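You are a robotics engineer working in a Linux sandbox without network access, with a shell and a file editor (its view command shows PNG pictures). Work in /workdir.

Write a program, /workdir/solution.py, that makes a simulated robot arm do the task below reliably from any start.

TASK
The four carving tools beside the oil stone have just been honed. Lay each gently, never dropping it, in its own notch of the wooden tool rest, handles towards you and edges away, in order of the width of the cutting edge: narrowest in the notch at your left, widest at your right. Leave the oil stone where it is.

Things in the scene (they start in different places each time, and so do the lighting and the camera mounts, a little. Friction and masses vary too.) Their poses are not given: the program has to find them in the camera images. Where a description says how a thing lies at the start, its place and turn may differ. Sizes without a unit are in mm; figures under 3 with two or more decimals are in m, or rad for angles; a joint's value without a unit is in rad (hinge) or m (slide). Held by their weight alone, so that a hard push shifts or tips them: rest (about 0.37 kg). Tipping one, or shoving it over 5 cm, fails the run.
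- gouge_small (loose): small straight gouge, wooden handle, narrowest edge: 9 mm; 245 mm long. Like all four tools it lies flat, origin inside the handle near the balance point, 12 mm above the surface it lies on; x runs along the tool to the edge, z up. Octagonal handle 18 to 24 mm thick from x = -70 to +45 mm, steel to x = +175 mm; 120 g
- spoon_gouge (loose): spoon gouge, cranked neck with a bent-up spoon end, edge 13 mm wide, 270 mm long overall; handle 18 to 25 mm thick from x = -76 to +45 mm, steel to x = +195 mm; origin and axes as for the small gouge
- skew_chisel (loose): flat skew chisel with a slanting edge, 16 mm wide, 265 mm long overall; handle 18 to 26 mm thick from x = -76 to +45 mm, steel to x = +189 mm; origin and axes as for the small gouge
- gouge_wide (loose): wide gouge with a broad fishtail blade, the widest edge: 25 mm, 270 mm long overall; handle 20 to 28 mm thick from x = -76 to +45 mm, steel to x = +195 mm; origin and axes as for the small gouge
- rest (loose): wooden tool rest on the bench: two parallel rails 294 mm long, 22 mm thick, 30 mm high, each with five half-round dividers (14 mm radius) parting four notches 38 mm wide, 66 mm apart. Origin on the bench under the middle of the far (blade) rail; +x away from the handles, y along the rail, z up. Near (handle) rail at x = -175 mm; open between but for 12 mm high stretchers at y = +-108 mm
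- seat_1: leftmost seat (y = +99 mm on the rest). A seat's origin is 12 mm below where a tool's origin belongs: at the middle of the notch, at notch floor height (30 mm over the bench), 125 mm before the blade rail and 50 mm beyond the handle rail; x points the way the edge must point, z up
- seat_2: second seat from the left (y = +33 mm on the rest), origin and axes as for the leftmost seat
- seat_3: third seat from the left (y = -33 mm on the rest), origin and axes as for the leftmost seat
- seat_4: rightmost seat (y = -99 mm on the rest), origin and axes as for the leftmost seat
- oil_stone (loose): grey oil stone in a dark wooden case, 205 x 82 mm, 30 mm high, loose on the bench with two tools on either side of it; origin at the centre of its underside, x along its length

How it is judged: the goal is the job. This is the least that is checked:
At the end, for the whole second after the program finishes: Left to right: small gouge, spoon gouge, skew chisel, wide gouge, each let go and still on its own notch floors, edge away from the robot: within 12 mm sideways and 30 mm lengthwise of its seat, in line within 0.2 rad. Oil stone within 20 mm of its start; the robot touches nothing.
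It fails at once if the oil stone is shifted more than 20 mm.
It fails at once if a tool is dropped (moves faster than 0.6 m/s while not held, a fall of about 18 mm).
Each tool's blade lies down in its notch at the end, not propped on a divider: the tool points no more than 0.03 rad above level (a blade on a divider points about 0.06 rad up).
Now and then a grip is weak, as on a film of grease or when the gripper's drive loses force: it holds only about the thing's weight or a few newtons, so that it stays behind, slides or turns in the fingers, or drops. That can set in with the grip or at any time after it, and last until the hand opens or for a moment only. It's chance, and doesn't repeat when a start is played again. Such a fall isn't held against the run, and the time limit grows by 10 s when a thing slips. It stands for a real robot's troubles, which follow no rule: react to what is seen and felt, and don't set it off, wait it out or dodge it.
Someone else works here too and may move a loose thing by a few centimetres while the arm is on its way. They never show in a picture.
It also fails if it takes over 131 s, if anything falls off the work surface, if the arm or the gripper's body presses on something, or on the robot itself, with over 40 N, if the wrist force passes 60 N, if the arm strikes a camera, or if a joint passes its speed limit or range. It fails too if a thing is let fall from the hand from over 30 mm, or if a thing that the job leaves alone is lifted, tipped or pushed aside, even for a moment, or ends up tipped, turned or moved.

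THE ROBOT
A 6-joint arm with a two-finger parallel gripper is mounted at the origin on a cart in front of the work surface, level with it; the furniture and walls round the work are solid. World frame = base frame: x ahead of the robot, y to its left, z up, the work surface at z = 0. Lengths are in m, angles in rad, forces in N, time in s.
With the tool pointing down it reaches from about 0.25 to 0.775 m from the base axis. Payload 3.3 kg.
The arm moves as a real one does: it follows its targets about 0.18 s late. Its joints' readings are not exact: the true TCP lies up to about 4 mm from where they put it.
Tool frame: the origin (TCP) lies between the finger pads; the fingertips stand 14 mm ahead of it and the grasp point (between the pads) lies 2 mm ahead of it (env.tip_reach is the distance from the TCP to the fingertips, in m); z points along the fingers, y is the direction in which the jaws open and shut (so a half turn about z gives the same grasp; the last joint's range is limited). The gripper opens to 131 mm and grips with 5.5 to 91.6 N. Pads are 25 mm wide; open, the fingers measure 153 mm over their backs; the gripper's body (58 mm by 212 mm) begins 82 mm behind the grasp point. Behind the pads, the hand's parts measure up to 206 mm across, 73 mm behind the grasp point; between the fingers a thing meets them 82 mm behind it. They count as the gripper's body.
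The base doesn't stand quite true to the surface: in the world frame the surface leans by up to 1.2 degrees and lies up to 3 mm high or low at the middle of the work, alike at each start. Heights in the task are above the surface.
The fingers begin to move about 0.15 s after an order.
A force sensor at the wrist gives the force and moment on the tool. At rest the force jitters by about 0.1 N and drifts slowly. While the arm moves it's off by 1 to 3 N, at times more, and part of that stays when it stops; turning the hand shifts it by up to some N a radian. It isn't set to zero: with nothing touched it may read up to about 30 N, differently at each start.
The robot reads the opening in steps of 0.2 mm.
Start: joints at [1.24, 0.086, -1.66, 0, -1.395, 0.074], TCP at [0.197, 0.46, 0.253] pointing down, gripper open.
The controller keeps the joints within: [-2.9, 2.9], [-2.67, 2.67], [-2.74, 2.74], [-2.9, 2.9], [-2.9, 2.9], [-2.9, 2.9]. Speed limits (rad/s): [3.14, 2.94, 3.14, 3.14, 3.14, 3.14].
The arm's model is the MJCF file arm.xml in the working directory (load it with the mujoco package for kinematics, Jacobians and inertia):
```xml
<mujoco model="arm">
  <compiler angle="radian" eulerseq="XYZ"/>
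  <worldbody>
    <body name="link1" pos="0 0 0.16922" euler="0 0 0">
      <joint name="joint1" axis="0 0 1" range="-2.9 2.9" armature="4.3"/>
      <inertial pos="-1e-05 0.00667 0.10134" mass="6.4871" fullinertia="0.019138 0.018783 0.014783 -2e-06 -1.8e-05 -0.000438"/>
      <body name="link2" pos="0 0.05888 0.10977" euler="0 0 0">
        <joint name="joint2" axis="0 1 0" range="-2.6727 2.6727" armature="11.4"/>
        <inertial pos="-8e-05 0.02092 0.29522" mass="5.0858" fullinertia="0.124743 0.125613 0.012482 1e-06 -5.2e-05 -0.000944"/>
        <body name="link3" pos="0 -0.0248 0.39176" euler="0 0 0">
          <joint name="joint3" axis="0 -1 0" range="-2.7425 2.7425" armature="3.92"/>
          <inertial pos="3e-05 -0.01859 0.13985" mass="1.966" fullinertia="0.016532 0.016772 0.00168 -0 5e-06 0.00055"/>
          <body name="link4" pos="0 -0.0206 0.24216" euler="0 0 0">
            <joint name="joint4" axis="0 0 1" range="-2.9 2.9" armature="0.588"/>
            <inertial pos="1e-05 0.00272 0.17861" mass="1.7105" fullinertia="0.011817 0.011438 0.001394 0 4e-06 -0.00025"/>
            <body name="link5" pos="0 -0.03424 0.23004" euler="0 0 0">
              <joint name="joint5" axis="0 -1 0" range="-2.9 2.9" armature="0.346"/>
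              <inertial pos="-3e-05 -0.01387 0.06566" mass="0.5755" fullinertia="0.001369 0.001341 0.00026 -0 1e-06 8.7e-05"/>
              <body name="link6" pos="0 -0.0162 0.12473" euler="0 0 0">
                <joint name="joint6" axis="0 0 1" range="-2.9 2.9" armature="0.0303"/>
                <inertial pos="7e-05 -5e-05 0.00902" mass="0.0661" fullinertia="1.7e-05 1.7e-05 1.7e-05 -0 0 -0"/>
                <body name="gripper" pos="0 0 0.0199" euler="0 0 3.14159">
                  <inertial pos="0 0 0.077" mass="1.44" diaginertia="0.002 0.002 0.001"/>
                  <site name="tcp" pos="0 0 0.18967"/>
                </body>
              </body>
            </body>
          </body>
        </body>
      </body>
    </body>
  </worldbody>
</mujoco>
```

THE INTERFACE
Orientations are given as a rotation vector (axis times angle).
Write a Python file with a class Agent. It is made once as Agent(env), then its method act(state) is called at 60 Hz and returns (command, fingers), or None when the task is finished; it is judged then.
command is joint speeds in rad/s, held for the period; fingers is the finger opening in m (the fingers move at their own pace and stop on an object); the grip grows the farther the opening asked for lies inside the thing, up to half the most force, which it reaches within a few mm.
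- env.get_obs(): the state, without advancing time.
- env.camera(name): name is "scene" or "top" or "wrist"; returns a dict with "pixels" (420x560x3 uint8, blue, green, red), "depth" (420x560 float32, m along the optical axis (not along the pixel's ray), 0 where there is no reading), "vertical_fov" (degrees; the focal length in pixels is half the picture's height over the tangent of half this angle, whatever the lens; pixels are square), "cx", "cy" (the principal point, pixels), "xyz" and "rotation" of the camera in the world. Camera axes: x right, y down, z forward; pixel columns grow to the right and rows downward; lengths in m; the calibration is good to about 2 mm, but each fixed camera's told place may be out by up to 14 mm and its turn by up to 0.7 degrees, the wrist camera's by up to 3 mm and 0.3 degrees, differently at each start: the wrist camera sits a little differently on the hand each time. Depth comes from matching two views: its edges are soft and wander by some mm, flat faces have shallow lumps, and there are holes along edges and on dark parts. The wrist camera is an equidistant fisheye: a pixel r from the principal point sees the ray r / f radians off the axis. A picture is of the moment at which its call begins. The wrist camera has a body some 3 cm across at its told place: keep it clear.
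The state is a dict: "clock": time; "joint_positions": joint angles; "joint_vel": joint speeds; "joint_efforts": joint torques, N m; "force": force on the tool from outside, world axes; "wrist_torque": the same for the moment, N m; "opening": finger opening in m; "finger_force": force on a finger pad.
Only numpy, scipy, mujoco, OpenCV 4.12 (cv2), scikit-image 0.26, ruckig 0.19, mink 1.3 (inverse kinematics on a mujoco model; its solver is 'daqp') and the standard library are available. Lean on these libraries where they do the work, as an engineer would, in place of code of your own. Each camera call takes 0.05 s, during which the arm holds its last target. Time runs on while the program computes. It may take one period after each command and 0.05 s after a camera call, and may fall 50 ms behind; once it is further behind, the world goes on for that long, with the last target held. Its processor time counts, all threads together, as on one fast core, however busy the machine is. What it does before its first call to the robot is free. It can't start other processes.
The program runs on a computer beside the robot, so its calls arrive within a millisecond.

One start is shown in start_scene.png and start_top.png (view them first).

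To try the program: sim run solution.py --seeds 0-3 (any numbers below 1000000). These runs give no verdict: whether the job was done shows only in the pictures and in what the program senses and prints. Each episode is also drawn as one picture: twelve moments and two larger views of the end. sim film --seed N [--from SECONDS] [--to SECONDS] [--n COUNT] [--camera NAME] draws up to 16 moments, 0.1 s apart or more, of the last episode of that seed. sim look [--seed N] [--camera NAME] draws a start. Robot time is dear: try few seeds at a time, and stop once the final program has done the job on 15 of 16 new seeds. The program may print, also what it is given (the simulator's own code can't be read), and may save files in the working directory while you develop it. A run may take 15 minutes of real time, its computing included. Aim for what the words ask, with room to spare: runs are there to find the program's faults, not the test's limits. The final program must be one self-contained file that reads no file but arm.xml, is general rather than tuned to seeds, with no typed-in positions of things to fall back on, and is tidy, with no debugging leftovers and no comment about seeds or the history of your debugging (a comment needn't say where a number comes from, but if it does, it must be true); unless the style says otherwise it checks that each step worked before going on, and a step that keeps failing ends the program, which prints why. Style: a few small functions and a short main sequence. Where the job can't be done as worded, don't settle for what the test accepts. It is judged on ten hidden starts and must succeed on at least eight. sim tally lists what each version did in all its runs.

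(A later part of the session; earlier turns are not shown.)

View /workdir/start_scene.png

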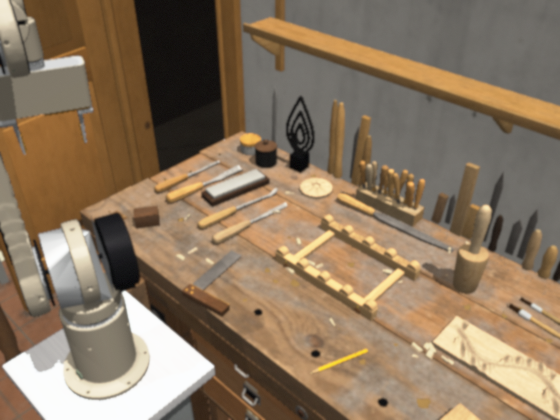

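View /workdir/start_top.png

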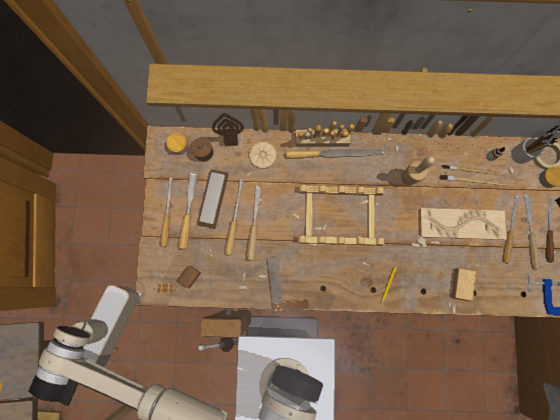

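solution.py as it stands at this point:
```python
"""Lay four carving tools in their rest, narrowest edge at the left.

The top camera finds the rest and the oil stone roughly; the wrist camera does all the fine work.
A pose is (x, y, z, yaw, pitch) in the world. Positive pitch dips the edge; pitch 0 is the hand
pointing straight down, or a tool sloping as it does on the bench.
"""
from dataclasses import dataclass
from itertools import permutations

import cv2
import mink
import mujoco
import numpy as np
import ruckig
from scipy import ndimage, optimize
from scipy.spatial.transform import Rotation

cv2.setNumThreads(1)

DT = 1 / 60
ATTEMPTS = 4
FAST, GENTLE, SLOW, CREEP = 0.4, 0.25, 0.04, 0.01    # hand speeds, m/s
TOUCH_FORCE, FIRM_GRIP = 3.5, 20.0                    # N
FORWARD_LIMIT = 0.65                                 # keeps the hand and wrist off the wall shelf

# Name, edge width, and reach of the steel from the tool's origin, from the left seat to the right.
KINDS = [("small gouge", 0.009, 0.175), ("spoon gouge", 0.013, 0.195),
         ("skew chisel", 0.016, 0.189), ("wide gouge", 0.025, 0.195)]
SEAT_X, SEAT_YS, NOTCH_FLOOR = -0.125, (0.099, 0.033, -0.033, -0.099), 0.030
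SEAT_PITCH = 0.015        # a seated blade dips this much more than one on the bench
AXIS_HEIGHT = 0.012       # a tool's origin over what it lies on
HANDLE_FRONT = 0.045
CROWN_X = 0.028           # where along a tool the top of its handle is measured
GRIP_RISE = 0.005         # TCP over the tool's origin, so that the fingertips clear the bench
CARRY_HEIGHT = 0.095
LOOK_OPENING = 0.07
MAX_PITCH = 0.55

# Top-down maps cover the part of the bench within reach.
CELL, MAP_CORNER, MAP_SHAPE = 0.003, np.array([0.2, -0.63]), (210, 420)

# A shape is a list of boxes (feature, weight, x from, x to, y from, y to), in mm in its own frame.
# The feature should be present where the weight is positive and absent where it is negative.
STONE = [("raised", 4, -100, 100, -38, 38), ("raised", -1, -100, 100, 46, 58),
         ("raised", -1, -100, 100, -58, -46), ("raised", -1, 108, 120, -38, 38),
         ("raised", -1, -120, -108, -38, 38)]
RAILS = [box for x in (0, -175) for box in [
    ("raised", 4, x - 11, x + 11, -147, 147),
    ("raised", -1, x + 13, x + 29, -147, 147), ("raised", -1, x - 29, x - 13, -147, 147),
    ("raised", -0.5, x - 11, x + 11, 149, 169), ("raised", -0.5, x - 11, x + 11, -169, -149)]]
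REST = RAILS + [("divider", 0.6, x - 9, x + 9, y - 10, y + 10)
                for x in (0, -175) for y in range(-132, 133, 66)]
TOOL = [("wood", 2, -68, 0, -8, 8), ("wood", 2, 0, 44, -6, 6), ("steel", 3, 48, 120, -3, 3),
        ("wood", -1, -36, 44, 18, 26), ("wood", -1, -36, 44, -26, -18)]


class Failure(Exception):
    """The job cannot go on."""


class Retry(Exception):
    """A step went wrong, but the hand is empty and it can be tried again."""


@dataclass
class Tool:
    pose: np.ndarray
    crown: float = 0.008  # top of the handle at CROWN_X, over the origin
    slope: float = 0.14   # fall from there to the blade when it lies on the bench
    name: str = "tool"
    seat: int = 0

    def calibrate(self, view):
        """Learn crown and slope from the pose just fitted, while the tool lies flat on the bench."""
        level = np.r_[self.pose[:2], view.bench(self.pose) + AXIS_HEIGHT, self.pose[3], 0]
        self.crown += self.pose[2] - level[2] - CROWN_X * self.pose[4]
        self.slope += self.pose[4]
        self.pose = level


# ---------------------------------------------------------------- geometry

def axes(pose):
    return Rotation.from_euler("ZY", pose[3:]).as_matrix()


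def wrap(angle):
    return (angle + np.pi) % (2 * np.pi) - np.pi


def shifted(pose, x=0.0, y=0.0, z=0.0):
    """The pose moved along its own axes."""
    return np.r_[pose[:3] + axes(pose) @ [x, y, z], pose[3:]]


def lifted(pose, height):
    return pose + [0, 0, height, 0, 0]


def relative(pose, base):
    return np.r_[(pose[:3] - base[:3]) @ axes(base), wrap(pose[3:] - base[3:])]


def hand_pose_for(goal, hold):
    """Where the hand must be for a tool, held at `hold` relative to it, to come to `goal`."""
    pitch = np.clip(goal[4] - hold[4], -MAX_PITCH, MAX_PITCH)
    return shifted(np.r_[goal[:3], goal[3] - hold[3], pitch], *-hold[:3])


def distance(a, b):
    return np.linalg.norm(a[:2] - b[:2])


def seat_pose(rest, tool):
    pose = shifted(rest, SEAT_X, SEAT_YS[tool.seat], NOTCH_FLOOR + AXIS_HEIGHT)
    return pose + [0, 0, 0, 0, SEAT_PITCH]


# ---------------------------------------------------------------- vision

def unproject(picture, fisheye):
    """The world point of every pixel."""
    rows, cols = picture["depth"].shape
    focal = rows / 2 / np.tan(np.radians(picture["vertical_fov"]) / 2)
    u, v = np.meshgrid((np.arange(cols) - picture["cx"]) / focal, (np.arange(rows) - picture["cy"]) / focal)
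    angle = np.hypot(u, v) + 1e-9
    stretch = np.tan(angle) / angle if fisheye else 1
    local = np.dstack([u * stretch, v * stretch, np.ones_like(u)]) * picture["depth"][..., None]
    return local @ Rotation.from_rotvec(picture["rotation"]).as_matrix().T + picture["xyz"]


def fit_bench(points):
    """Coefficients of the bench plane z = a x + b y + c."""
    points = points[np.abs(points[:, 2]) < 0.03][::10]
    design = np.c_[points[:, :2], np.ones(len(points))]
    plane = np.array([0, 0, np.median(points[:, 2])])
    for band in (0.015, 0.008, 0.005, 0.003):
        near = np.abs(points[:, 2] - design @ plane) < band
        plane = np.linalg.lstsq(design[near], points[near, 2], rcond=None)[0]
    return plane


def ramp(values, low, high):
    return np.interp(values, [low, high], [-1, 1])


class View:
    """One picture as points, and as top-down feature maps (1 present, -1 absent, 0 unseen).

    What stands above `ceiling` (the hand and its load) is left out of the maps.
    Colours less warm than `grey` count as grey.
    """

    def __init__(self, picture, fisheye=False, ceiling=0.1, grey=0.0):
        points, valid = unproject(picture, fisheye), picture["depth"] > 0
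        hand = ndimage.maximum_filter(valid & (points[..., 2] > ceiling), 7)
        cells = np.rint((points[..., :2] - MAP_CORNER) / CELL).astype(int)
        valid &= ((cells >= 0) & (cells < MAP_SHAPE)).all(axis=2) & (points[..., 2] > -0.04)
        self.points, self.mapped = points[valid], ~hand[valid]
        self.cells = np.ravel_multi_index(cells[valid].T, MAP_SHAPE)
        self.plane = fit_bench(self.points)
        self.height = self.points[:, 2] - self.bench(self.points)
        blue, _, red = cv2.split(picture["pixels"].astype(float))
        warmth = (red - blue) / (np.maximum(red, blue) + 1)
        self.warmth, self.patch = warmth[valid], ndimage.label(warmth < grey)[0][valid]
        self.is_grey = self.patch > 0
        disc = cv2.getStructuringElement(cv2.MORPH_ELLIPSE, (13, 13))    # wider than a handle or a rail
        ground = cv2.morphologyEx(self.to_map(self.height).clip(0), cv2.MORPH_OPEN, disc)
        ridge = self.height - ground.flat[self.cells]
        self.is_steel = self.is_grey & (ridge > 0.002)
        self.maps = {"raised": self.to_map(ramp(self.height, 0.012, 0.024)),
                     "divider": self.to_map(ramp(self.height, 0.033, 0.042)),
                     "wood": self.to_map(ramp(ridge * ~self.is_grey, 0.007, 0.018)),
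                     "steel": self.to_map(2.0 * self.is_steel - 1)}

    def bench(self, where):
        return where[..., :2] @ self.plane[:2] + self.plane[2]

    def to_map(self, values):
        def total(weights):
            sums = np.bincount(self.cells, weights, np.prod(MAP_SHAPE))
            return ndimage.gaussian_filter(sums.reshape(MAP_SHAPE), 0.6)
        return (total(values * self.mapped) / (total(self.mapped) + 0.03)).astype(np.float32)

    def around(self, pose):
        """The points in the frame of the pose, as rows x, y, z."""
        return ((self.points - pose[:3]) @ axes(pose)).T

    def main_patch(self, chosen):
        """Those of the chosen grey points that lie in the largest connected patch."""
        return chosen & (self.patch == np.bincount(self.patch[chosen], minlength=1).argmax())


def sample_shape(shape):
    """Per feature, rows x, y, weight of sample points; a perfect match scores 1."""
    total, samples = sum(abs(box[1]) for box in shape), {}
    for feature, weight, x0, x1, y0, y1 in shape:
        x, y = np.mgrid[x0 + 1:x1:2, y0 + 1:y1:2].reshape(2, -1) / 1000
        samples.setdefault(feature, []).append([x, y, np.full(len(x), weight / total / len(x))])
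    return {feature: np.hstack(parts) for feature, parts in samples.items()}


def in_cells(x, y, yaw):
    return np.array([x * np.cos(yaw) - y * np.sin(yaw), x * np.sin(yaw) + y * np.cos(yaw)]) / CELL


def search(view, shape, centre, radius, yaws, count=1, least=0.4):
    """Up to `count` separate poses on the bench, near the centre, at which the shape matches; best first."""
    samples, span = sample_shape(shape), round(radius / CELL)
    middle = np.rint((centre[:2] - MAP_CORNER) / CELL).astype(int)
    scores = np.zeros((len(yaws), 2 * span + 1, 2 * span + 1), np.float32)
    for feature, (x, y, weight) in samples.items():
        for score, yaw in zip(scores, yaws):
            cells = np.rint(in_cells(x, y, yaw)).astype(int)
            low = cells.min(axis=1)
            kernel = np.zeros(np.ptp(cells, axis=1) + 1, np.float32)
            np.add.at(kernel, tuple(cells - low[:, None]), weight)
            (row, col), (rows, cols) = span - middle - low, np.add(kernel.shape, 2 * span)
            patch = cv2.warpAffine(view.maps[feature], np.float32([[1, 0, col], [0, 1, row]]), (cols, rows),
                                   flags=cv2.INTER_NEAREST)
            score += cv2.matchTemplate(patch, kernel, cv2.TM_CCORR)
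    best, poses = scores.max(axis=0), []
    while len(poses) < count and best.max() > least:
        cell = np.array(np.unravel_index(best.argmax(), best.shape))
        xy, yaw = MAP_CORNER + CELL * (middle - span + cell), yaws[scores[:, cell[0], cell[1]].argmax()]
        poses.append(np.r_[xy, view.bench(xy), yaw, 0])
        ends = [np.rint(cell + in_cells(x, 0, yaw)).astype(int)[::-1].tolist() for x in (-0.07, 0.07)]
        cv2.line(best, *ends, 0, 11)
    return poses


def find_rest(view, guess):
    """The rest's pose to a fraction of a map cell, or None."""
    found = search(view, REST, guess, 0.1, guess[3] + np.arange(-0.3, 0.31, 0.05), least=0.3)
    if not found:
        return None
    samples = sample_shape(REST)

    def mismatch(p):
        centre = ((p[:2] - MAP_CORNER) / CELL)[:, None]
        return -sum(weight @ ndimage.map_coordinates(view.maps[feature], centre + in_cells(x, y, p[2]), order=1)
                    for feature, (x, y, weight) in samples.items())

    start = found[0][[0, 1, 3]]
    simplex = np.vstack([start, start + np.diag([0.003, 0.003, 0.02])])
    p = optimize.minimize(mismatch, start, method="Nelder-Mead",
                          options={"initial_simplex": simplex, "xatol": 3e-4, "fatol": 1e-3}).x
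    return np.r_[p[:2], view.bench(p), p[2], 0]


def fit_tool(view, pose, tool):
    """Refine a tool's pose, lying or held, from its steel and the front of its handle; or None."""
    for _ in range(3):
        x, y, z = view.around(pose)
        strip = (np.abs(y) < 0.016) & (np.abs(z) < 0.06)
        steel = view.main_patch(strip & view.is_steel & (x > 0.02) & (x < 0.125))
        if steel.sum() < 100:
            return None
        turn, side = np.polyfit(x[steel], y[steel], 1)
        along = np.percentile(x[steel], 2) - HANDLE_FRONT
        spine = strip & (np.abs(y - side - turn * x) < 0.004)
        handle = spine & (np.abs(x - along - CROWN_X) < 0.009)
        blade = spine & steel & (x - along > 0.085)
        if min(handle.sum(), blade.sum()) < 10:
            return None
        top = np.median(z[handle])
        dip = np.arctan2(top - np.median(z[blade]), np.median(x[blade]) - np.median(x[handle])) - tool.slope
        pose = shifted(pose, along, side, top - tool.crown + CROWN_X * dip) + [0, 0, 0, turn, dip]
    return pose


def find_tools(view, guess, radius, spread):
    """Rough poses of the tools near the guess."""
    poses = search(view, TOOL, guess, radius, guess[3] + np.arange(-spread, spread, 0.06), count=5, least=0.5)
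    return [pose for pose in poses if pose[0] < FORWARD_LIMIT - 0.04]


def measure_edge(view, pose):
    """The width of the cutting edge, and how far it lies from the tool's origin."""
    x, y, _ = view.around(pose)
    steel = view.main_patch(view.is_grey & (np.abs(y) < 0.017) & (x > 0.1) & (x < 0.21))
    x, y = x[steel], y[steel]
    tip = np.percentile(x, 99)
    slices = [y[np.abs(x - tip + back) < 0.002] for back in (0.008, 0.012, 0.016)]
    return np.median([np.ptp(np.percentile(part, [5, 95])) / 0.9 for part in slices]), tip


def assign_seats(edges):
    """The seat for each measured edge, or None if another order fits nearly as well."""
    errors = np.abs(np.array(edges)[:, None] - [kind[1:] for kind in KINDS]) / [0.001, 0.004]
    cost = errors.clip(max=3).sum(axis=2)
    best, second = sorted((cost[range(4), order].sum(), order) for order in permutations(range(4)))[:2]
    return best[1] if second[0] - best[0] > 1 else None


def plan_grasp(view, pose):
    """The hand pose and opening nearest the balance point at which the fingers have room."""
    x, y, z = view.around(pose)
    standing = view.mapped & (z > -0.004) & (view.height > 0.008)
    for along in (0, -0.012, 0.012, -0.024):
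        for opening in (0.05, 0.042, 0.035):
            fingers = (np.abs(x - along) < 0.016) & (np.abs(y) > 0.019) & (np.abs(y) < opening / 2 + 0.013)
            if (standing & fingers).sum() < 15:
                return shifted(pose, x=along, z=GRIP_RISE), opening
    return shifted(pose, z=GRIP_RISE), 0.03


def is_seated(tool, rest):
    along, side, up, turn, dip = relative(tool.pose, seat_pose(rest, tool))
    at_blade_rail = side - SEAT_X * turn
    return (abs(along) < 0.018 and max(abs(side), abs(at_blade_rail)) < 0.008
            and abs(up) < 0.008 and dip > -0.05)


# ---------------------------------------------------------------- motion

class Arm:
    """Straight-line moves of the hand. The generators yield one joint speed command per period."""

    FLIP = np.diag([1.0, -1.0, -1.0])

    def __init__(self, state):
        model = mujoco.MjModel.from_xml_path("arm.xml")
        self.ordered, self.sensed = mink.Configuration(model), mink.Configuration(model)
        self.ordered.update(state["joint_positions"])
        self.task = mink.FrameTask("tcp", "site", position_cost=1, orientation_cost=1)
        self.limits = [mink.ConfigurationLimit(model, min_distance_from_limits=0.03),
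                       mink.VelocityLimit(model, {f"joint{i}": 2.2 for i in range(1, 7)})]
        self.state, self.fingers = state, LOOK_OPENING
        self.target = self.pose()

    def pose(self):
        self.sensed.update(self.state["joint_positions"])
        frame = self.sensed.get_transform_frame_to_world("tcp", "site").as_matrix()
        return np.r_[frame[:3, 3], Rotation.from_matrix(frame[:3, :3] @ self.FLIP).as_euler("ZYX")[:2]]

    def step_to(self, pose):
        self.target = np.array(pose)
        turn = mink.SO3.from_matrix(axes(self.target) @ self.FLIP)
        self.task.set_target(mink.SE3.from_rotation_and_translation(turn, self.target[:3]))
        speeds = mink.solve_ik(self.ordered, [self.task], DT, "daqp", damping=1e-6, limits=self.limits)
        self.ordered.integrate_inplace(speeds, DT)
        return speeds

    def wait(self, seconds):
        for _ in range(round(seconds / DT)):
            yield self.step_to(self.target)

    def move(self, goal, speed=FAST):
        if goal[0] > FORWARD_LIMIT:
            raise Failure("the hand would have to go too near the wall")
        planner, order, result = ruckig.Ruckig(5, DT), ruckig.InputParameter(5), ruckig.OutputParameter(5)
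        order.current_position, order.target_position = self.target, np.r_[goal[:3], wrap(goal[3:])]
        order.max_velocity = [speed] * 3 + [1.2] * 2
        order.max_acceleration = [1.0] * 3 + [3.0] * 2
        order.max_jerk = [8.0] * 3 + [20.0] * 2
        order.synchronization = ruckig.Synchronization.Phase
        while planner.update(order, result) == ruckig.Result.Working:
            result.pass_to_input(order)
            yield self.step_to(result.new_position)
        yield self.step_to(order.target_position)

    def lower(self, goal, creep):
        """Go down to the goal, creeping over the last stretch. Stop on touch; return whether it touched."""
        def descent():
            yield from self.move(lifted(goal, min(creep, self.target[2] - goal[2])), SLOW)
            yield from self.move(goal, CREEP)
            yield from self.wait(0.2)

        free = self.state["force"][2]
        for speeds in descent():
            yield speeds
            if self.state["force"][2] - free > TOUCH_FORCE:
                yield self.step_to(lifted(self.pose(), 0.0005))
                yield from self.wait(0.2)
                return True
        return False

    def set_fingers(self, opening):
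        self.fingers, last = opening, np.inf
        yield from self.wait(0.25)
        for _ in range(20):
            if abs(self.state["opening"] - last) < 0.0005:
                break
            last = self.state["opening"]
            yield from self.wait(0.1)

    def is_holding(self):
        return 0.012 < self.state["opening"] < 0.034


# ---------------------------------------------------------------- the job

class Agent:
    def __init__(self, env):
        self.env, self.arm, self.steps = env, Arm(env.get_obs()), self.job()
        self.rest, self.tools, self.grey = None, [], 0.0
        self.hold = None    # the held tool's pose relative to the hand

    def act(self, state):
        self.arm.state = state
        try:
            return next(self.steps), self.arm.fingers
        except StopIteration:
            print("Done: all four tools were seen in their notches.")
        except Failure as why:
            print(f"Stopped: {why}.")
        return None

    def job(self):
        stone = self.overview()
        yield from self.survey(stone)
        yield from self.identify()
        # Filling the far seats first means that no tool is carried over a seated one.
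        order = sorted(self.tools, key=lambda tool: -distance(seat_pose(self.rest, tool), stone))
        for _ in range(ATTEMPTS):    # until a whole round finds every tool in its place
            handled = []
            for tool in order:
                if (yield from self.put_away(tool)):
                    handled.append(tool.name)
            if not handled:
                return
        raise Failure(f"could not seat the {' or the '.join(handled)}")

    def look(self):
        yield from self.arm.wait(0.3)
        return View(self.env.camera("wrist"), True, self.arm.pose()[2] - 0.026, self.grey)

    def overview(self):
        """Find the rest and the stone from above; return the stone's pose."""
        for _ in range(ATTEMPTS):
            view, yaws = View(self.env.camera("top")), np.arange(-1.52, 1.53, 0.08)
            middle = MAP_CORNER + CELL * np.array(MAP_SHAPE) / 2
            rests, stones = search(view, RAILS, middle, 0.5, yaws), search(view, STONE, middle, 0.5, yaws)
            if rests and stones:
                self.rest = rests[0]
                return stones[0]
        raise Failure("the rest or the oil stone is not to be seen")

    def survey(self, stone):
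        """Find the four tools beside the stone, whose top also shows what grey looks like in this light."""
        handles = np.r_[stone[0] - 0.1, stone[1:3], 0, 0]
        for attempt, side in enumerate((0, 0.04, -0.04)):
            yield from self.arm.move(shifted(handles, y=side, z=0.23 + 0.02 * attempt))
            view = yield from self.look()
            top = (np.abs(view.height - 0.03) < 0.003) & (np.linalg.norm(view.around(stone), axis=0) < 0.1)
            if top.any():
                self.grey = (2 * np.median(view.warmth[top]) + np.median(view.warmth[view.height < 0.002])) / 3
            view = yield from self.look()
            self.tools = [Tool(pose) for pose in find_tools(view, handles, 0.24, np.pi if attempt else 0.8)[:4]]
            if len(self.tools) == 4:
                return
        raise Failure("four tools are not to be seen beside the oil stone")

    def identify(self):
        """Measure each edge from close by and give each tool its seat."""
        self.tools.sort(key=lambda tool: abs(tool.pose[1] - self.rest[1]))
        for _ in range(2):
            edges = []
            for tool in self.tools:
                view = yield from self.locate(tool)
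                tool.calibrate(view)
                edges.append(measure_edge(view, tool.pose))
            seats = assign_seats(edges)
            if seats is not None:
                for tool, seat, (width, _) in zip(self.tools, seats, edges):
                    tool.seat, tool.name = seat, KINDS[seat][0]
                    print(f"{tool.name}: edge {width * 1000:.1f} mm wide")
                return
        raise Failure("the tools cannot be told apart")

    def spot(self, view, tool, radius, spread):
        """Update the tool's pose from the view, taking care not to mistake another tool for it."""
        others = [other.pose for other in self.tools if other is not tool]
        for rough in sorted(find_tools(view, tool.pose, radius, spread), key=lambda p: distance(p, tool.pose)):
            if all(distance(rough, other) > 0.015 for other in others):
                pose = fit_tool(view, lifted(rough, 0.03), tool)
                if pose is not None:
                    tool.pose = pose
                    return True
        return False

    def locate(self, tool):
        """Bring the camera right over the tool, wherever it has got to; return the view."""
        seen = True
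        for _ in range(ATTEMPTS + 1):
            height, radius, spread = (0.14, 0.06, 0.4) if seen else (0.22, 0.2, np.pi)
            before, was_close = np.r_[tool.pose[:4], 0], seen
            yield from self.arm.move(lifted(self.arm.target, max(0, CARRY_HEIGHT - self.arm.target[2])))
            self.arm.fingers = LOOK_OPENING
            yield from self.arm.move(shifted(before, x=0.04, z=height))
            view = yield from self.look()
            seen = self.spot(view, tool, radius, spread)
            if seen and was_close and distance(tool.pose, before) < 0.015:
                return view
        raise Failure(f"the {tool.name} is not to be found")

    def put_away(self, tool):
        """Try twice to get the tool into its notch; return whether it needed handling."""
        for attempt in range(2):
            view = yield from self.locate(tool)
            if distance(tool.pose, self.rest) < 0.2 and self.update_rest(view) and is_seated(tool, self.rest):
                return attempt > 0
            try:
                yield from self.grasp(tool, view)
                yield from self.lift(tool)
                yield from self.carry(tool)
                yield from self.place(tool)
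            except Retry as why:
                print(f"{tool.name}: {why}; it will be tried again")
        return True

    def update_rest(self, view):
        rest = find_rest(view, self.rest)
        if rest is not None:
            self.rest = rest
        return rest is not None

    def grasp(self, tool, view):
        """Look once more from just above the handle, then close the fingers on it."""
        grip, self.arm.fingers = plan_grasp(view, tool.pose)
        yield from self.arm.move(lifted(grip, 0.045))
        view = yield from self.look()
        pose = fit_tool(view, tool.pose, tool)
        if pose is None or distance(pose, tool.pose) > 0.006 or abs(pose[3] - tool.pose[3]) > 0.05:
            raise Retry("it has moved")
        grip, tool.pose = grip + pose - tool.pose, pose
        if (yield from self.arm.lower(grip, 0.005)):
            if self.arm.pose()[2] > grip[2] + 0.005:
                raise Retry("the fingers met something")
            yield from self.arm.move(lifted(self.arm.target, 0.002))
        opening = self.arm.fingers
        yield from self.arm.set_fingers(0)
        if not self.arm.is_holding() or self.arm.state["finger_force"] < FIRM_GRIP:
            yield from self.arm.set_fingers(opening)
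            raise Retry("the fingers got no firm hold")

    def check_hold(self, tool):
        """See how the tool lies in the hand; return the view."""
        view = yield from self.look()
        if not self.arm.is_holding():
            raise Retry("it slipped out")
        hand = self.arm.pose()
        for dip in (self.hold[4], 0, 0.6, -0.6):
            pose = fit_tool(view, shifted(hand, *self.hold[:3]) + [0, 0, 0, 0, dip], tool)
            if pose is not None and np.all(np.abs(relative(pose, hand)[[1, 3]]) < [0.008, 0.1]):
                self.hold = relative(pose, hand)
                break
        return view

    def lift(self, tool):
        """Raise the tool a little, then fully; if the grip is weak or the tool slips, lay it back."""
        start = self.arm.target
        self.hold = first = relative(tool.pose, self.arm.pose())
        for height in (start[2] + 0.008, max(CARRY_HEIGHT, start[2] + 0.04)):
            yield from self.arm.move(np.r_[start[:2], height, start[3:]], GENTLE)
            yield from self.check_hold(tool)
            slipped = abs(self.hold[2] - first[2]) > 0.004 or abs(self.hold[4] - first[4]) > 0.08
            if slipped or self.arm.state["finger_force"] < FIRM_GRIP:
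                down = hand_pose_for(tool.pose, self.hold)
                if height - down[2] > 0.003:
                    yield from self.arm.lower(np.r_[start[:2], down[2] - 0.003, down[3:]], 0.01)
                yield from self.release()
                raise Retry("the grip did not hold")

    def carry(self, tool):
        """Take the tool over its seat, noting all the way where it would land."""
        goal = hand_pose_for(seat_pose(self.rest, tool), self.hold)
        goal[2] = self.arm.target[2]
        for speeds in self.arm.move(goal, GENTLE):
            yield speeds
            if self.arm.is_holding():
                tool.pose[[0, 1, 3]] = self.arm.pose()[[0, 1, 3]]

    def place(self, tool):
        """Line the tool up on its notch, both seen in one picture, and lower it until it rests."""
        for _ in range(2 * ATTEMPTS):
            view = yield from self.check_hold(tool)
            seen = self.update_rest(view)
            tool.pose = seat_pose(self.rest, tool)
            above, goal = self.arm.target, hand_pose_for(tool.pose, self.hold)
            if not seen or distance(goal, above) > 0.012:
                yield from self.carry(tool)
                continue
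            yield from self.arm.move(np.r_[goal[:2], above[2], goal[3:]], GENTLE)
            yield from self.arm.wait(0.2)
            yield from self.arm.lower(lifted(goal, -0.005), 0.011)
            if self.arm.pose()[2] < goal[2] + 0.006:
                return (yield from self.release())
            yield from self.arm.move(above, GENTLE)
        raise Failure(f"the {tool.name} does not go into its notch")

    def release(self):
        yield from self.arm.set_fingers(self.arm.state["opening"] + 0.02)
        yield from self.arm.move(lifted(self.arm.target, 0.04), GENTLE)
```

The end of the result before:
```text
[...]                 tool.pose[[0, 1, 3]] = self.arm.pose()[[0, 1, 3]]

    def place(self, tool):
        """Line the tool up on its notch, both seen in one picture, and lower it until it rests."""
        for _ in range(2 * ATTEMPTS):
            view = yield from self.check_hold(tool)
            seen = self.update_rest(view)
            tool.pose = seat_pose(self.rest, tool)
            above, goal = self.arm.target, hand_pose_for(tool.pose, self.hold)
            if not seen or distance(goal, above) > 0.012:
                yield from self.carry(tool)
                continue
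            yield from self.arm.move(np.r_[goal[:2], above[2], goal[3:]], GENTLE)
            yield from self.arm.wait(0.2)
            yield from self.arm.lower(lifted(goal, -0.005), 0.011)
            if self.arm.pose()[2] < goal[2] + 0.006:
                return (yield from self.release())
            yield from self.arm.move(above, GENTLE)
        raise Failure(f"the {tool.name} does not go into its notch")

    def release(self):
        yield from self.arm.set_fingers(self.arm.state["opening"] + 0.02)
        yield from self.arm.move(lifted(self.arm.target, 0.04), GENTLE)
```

```bash
cd /workdir; sed -i 's/^FORWARD_LIMIT = 0.65  */FORWARD_LIMIT = 0.65                                  /; s/CREEP = 0.4, 0.25, 0.04, 0.01    #/CREEP = 0.4, 0.25, 0.04, 0.01     #/' solution.py; sed -n 20,25p solution.py; sim run solution.py --seeds 100-107 > o3.txt; grep -v printed o3.txt
```

```text
DT = 1 / 60
ATTEMPTS = 4
FAST, GENTLE, SLOW, CREEP = 0.4, 0.25, 0.04, 0.01     # hand speeds, m/s
TOUCH_FORCE, FIRM_GRIP = 3.5, 20.0                    # N
FORWARD_LIMIT = 0.65                                  # keeps the hand and wrist off the wall shelf

seed 100: ran (75.97 s, 2.53 s of it while the program computed)
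  peaks (forces smoothed over 0.04 s; joint_speed as a share of its limit): {'wrist_N': 11.55, 'joint_speed': 0.38}
    skew chisel: edge 16.2 mm wide
    small gouge: edge 9.0 mm wide
    spoon gouge: edge 11.9 mm wide
    wide gouge: edge 25.0 mm wide
    Done: all four tools were seen in their notches.
seed 101: ran (75.3 s, 2.35 s of it while the program computed)
  peaks (forces smoothed over 0.04 s; joint_speed as a share of its limit): {'wrist_N': 12.52, 'joint_speed': 0.3}
    small gouge: edge 9.9 mm wide
    skew chisel: edge 16.2 mm wide
    spoon gouge: edge 12.1 mm wide
    wide gouge: edge 24.5 mm wide
    Done: all four tools were seen in their notches.
seed 102: ran (76.71 s, 2.41 s of it while the program computed)
  peaks (forces smoothed over 0.04 s; joint_speed as a share of its limit): {'wrist_N': 11.61, 'joint_speed': 0.37}; upsets: ['rest was moved 26 mm at 15.4 s']
    small gouge: edge 9.4 mm wide
    spoon gouge: edge 11.9 mm wide
    wide gouge: edge 25.3 mm wide
    skew chisel: edge 17.1 mm wide
    Done: all four tools were seen in their notches.
seed 103: ran (76.27 s, 2.37 s of it while the program computed)
  peaks (forces smoothed over 0.04 s; joint_speed as a share of its limit): {'wrist_N': 12.81, 'joint_speed': 0.37}; upsets: ['rest was moved 18 mm at 15.8 s']
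    spoon gouge: edge 12.0 mm wide
    skew chisel: edge 15.9 mm wide
    wide gouge: edge 24.8 mm wide
    small gouge: edge 8.1 mm wide
    Done: all four tools were seen in their notches.
seed 104: ran (77.38 s, 1.61 s of it while the program computed)
  peaks (forces smoothed over 0.04 s; joint_speed as a share of its limit): {'wrist_N': 12.32, 'joint_speed': 0.37}
    spoon gouge: edge 11.6 mm wide
    small gouge: edge 8.3 mm wide
    skew chisel: edge 16.3 mm wide
    wide gouge: edge 24.2 mm wide
    Done: all four tools were seen in their notches.
seed 105: ran (78.36 s, 1.61 s of it while the program computed)
  peaks (forces smoothed over 0.04 s; joint_speed as a share of its limit): {'wrist_N': 10.1, 'joint_speed': 0.37}; upsets: ['rest was moved 29 mm at 15.9 s']
    wide gouge: edge 24.6 mm wide
    small gouge: edge 8.3 mm wide
    skew chisel: edge 16.0 mm wide
    spoon gouge: edge 13.1 mm wide
    Done: all four tools were seen in their notches.
seed 106: ran (75.17 s, 1.85 s of it while the program computed)
  peaks (forces smoothed over 0.04 s; joint_speed as a share of its limit): {'wrist_N': 12.29, 'joint_speed': 0.29}
    skew chisel: edge 15.6 mm wide
    wide gouge: edge 24.2 mm wide
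    small gouge: edge 8.1 mm wide
    spoon gouge: edge 13.4 mm wide
    Done: all four tools were seen in their notches.
seed 107: ran (75.98 s, 1.81 s of it while the program computed)
  peaks (forces smoothed over 0.04 s; joint_speed as a share of its limit): {'wrist_N': 11.36, 'joint_speed': 0.37}
    skew chisel: edge 15.9 mm wide
    wide gouge: edge 25.3 mm wide
    spoon gouge: edge 11.3 mm wide
    small gouge: edge 8.1 mm wide
    Done: all four tools were seen in their notches.
seed 100 drawn, picture: /workdir/pics/film_29_100.png
seed 101 drawn, picture: /workdir/pics/film_29_101.png
seed 102 drawn, picture: /workdir/pics/film_29_102.png
seed 103 drawn, picture: /workdir/pics/film_29_103.png
seed 104 drawn, picture: /workdir/pics/film_29_104.png
seed 105 drawn, picture: /workdir/pics/film_29_105.png
seed 106 drawn, picture: /workdir/pics/film_29_106.png
seed 107 drawn, picture: /workdir/pics/film_29_107.png
8 run
```

```bash
cd /workdir; sim run solution.py --seeds 108-115 > o4.txt; grep -v -e printed -e 'mm wide' o4.txt; python -c "
import cv2,numpy as np,re
for n in (3,4):
  f=re.findall(r'picture: (\S+)',open(f'o{n}.txt').read())
  ims=[np.hstack([cv2.imread(p)[675:1000,60:480],cv2.imread(p)[760:1085,740:1100]]) for p in f]
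  cv2.imwrite(f'e{n}.png',np.vstack([np.hstack(ims[i:i+2]) for i in range(0,8,2)]))"
```

View /workdir/e3.png

View /workdir/e4.png

```text
seed 108: ran (77.15 s, 2.35 s of it while the program computed)
  peaks (forces smoothed over 0.04 s; joint_speed as a share of its limit): {'wrist_N': 11.97, 'joint_speed': 0.37}; upsets: ['rest was moved 27 mm at 15.8 s']
    Done: all four tools were seen in their notches.
seed 109: ran (76.43 s, 1.82 s of it while the program computed)
  peaks (forces smoothed over 0.04 s; joint_speed as a share of its limit): {'wrist_N': 11.8, 'joint_speed': 0.38}
    Done: all four tools were seen in their notches.
seed 110: ran (74.8 s, 1.97 s of it while the program computed)
  peaks (forces smoothed over 0.04 s; joint_speed as a share of its limit): {'wrist_N': 11.3, 'joint_speed': 0.24}
    Done: all four tools were seen in their notches.
seed 111: ran (73.79 s, 1.99 s of it while the program computed)
  peaks (forces smoothed over 0.04 s; joint_speed as a share of its limit): {'wrist_N': 12.9, 'joint_speed': 0.38}
    Done: all four tools were seen in their notches.
seed 112: ran (77.26 s, 2.08 s of it while the program computed)
  peaks (forces smoothed over 0.04 s; joint_speed as a share of its limit): {'wrist_N': 11.32, 'joint_speed': 0.38}
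    Done: all four tools were seen in their notches.
seed 113: ran (73.08 s, 2.03 s of it while the program computed)
  peaks (forces smoothed over 0.04 s; joint_speed as a share of its limit): {'wrist_N': 10.57, 'joint_speed': 0.27}
    Done: all four tools were seen in their notches.
seed 114: ran (74.28 s, 1.88 s of it while the program computed)
  peaks (forces smoothed over 0.04 s; joint_speed as a share of its limit): {'wrist_N': 10.91, 'joint_speed': 0.26}
    Done: all four tools were seen in their notches.
seed 115: ran (77.09 s, 2.24 s of it while the program computed)
  peaks (forces smoothed over 0.04 s; joint_speed as a share of its limit): {'wrist_N': 22.12, 'joint_speed': 0.29}
    Done: all four tools were seen in their notches.
seed 108 drawn, picture: /workdir/pics/film_37_108.png
seed 109 drawn, picture: /workdir/pics/film_37_109.png
seed 110 drawn, picture: /workdir/pics/film_37_110.png
seed 111 drawn, picture: /workdir/pics/film_37_111.png
seed 112 drawn, picture: /workdir/pics/film_37_112.png
seed 113 drawn, picture: /workdir/pics/film_37_113.png
seed 114 drawn, picture: /workdir/pics/film_37_114.png
seed 115 drawn, picture: /workdir/pics/film_37_115.png
8 run
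```

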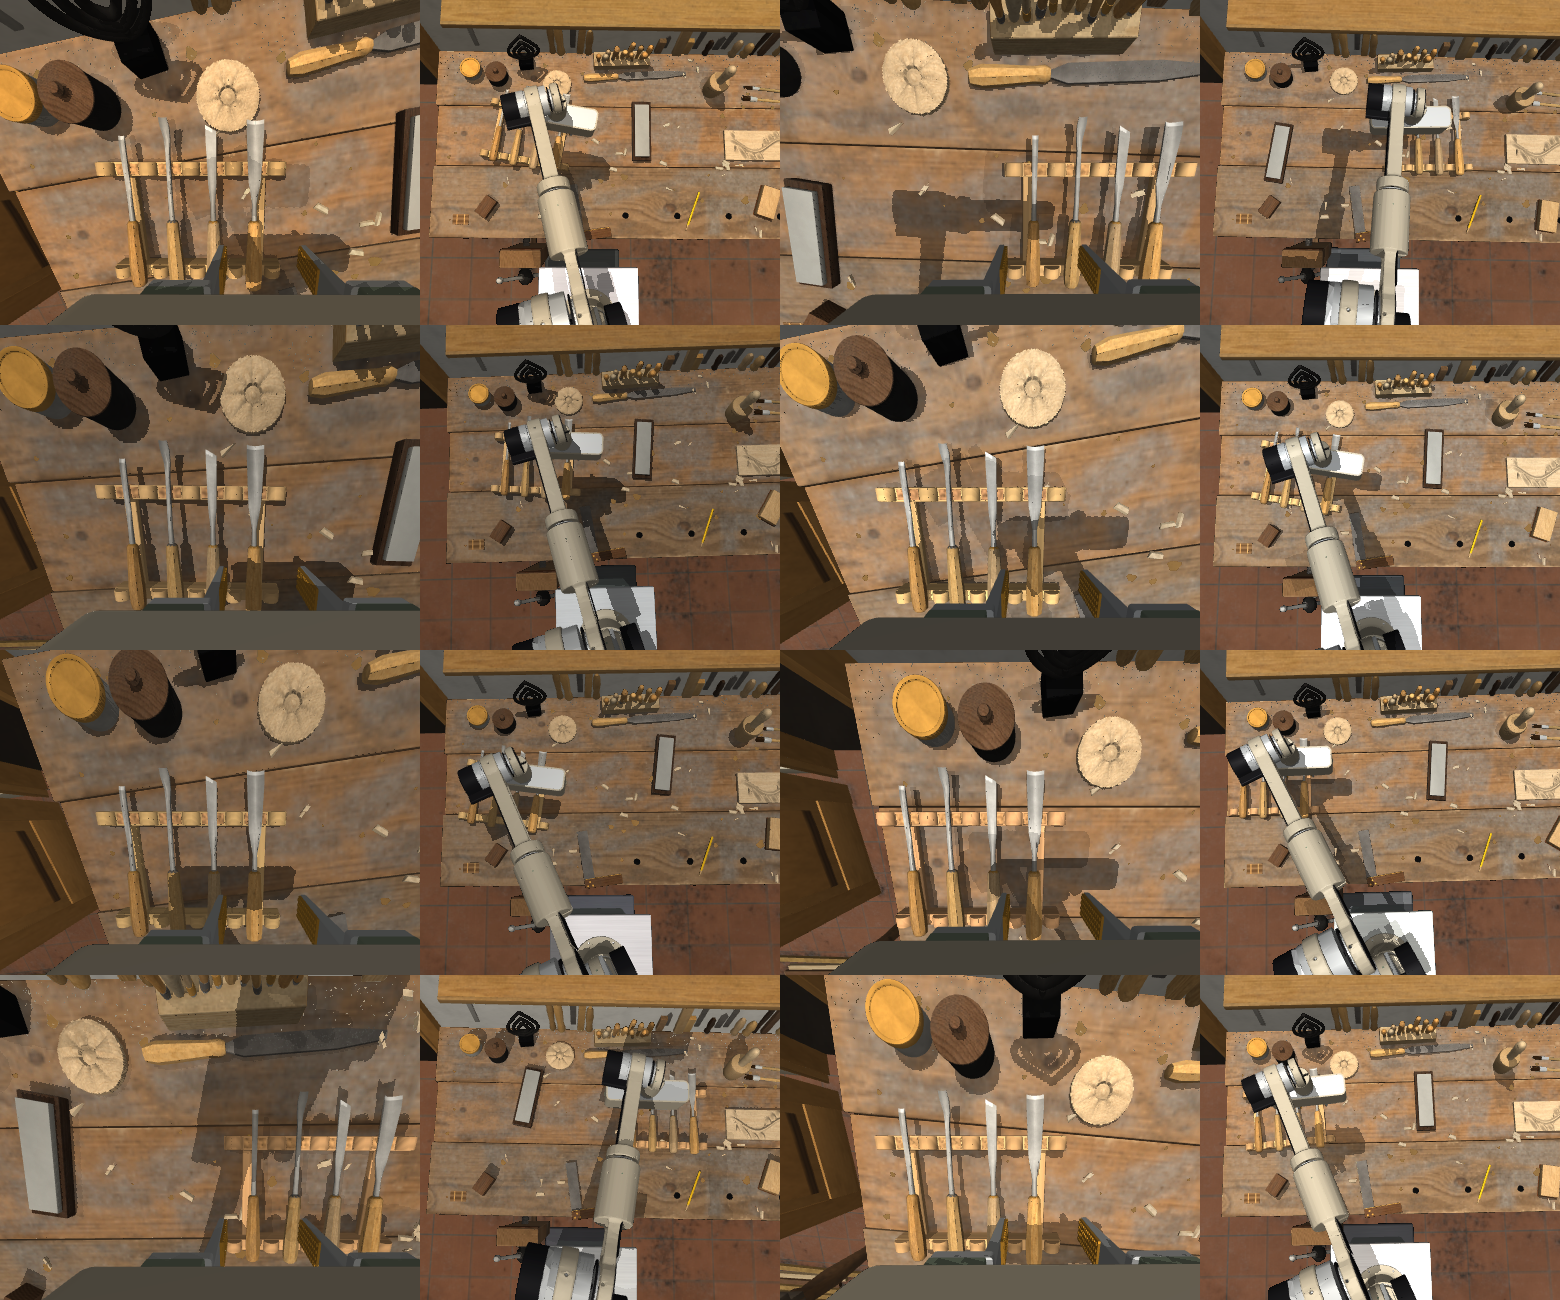

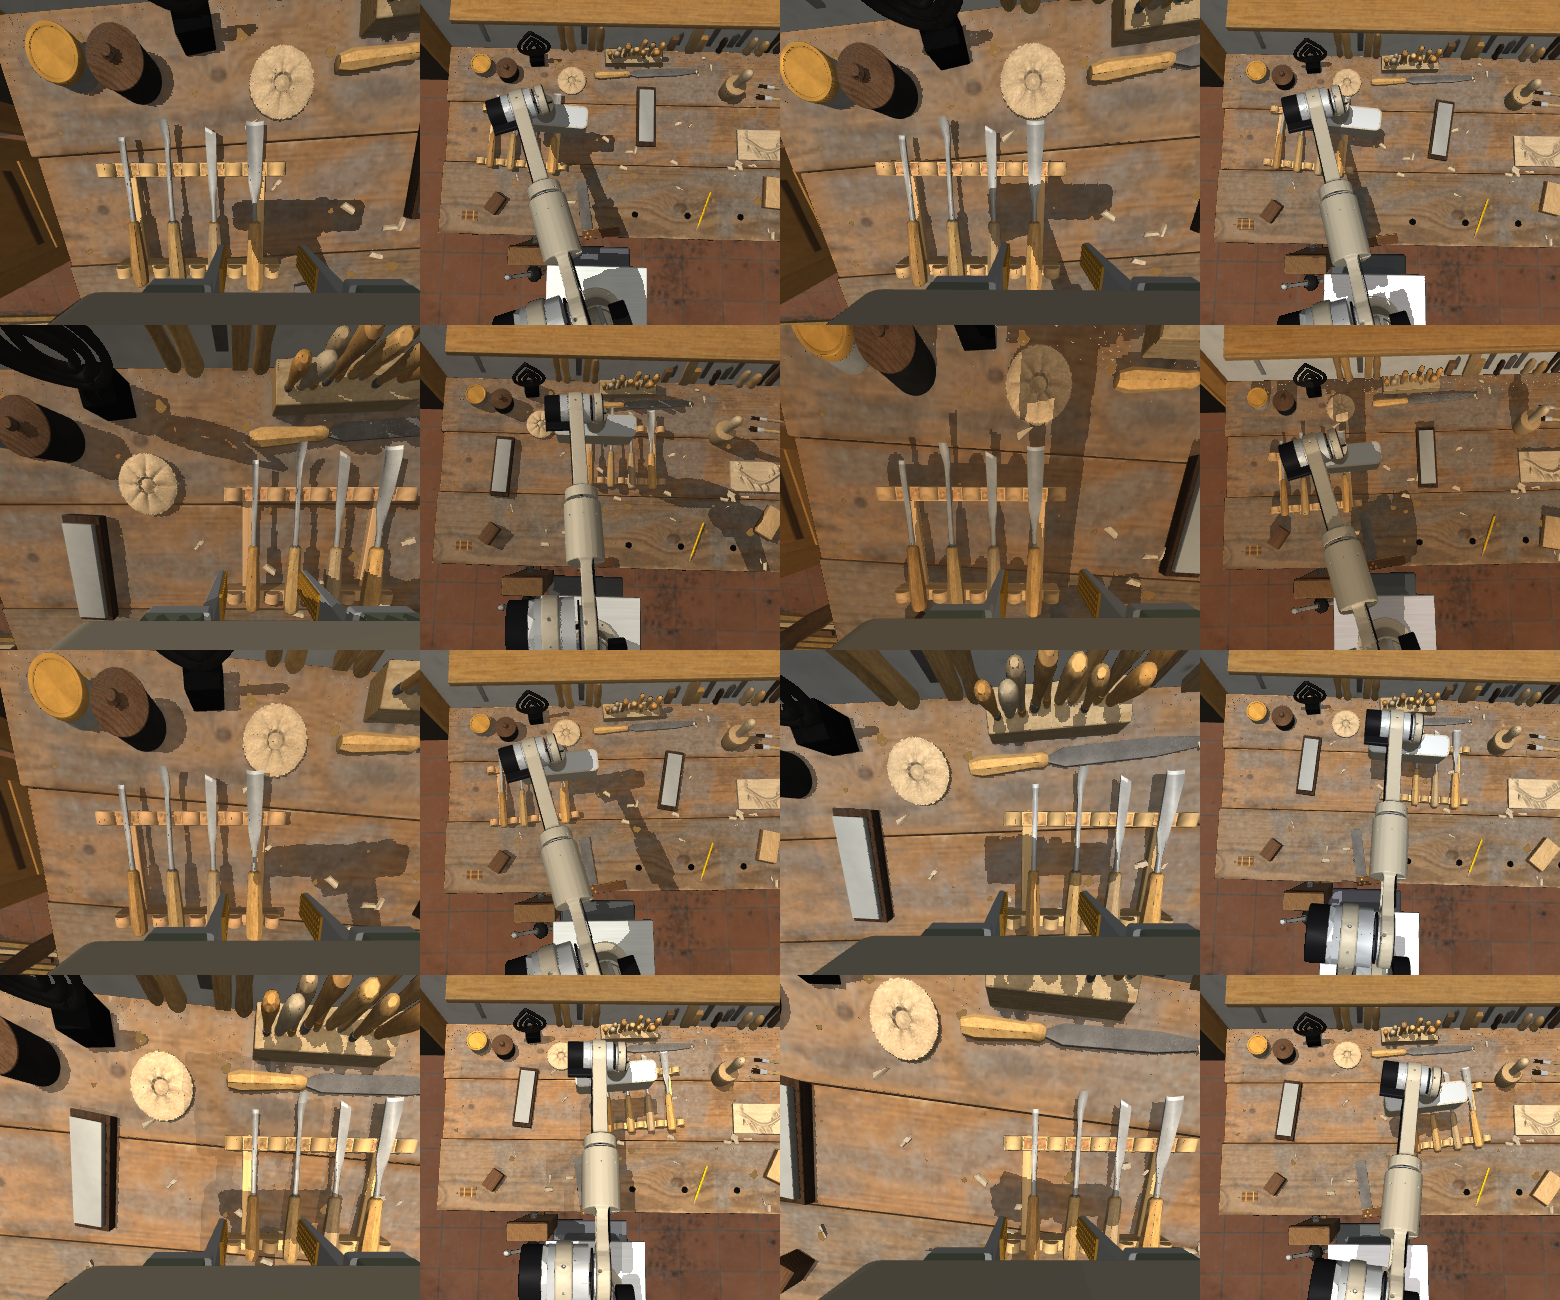

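```bash
cd /workdir; sim tally; mkdir -p /tmp/dev; for f in *; do case $f in solution.py|arm.xml|pics|start_*) ;; *) mv $f /tmp/dev/;; esac; done; ls
```

```text
version 1, probe.py: 1 runs, on seeds 1; peak wrist force 0 N, highest fall 0 mm, largest shift of a thing to be left alone 0 mm
version 2, probe.py: 1 runs, on seeds 1; peak wrist force 2 N, highest fall 0 mm, largest shift of a thing to be left alone 0 mm
version 3, dev.py: 1 runs, on seeds 1; peak wrist force 10 N, highest fall 0 mm, largest shift of a thing to be left alone 0 mm
version 4, dev.py: 1 runs, on seeds 1; peak wrist force 14 N, highest fall 0 mm, largest shift of a thing to be left alone 0 mm
version 5, dev.py: 6 runs, on seeds 2-7; peak wrist force 16 N, highest fall 0 mm, largest shift of a thing to be left alone 0 mm
version 6, dev.py: 1 runs, on seeds 2; peak wrist force 2 N, highest fall 0 mm, largest shift of a thing to be left alone 0 mm
version 7, dev.py: 8 runs, on seeds 2,5,8-13; peak wrist force 26 N, highest fall 0 mm, largest shift of a thing to be left alone 0 mm
version 8, dev.py: 2 runs, on seeds 14-15; peak wrist force 17 N, highest fall 6 mm, largest shift of a thing to be left alone 0 mm
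version 9, solution.py as it stands: 16 runs, on seeds 100-115; peak wrist force 22 N, highest fall 0 mm, largest shift of a thing to be left alone 0 mm
arm.xml
pics
solution.py
start_scene.png
start_top.png
```

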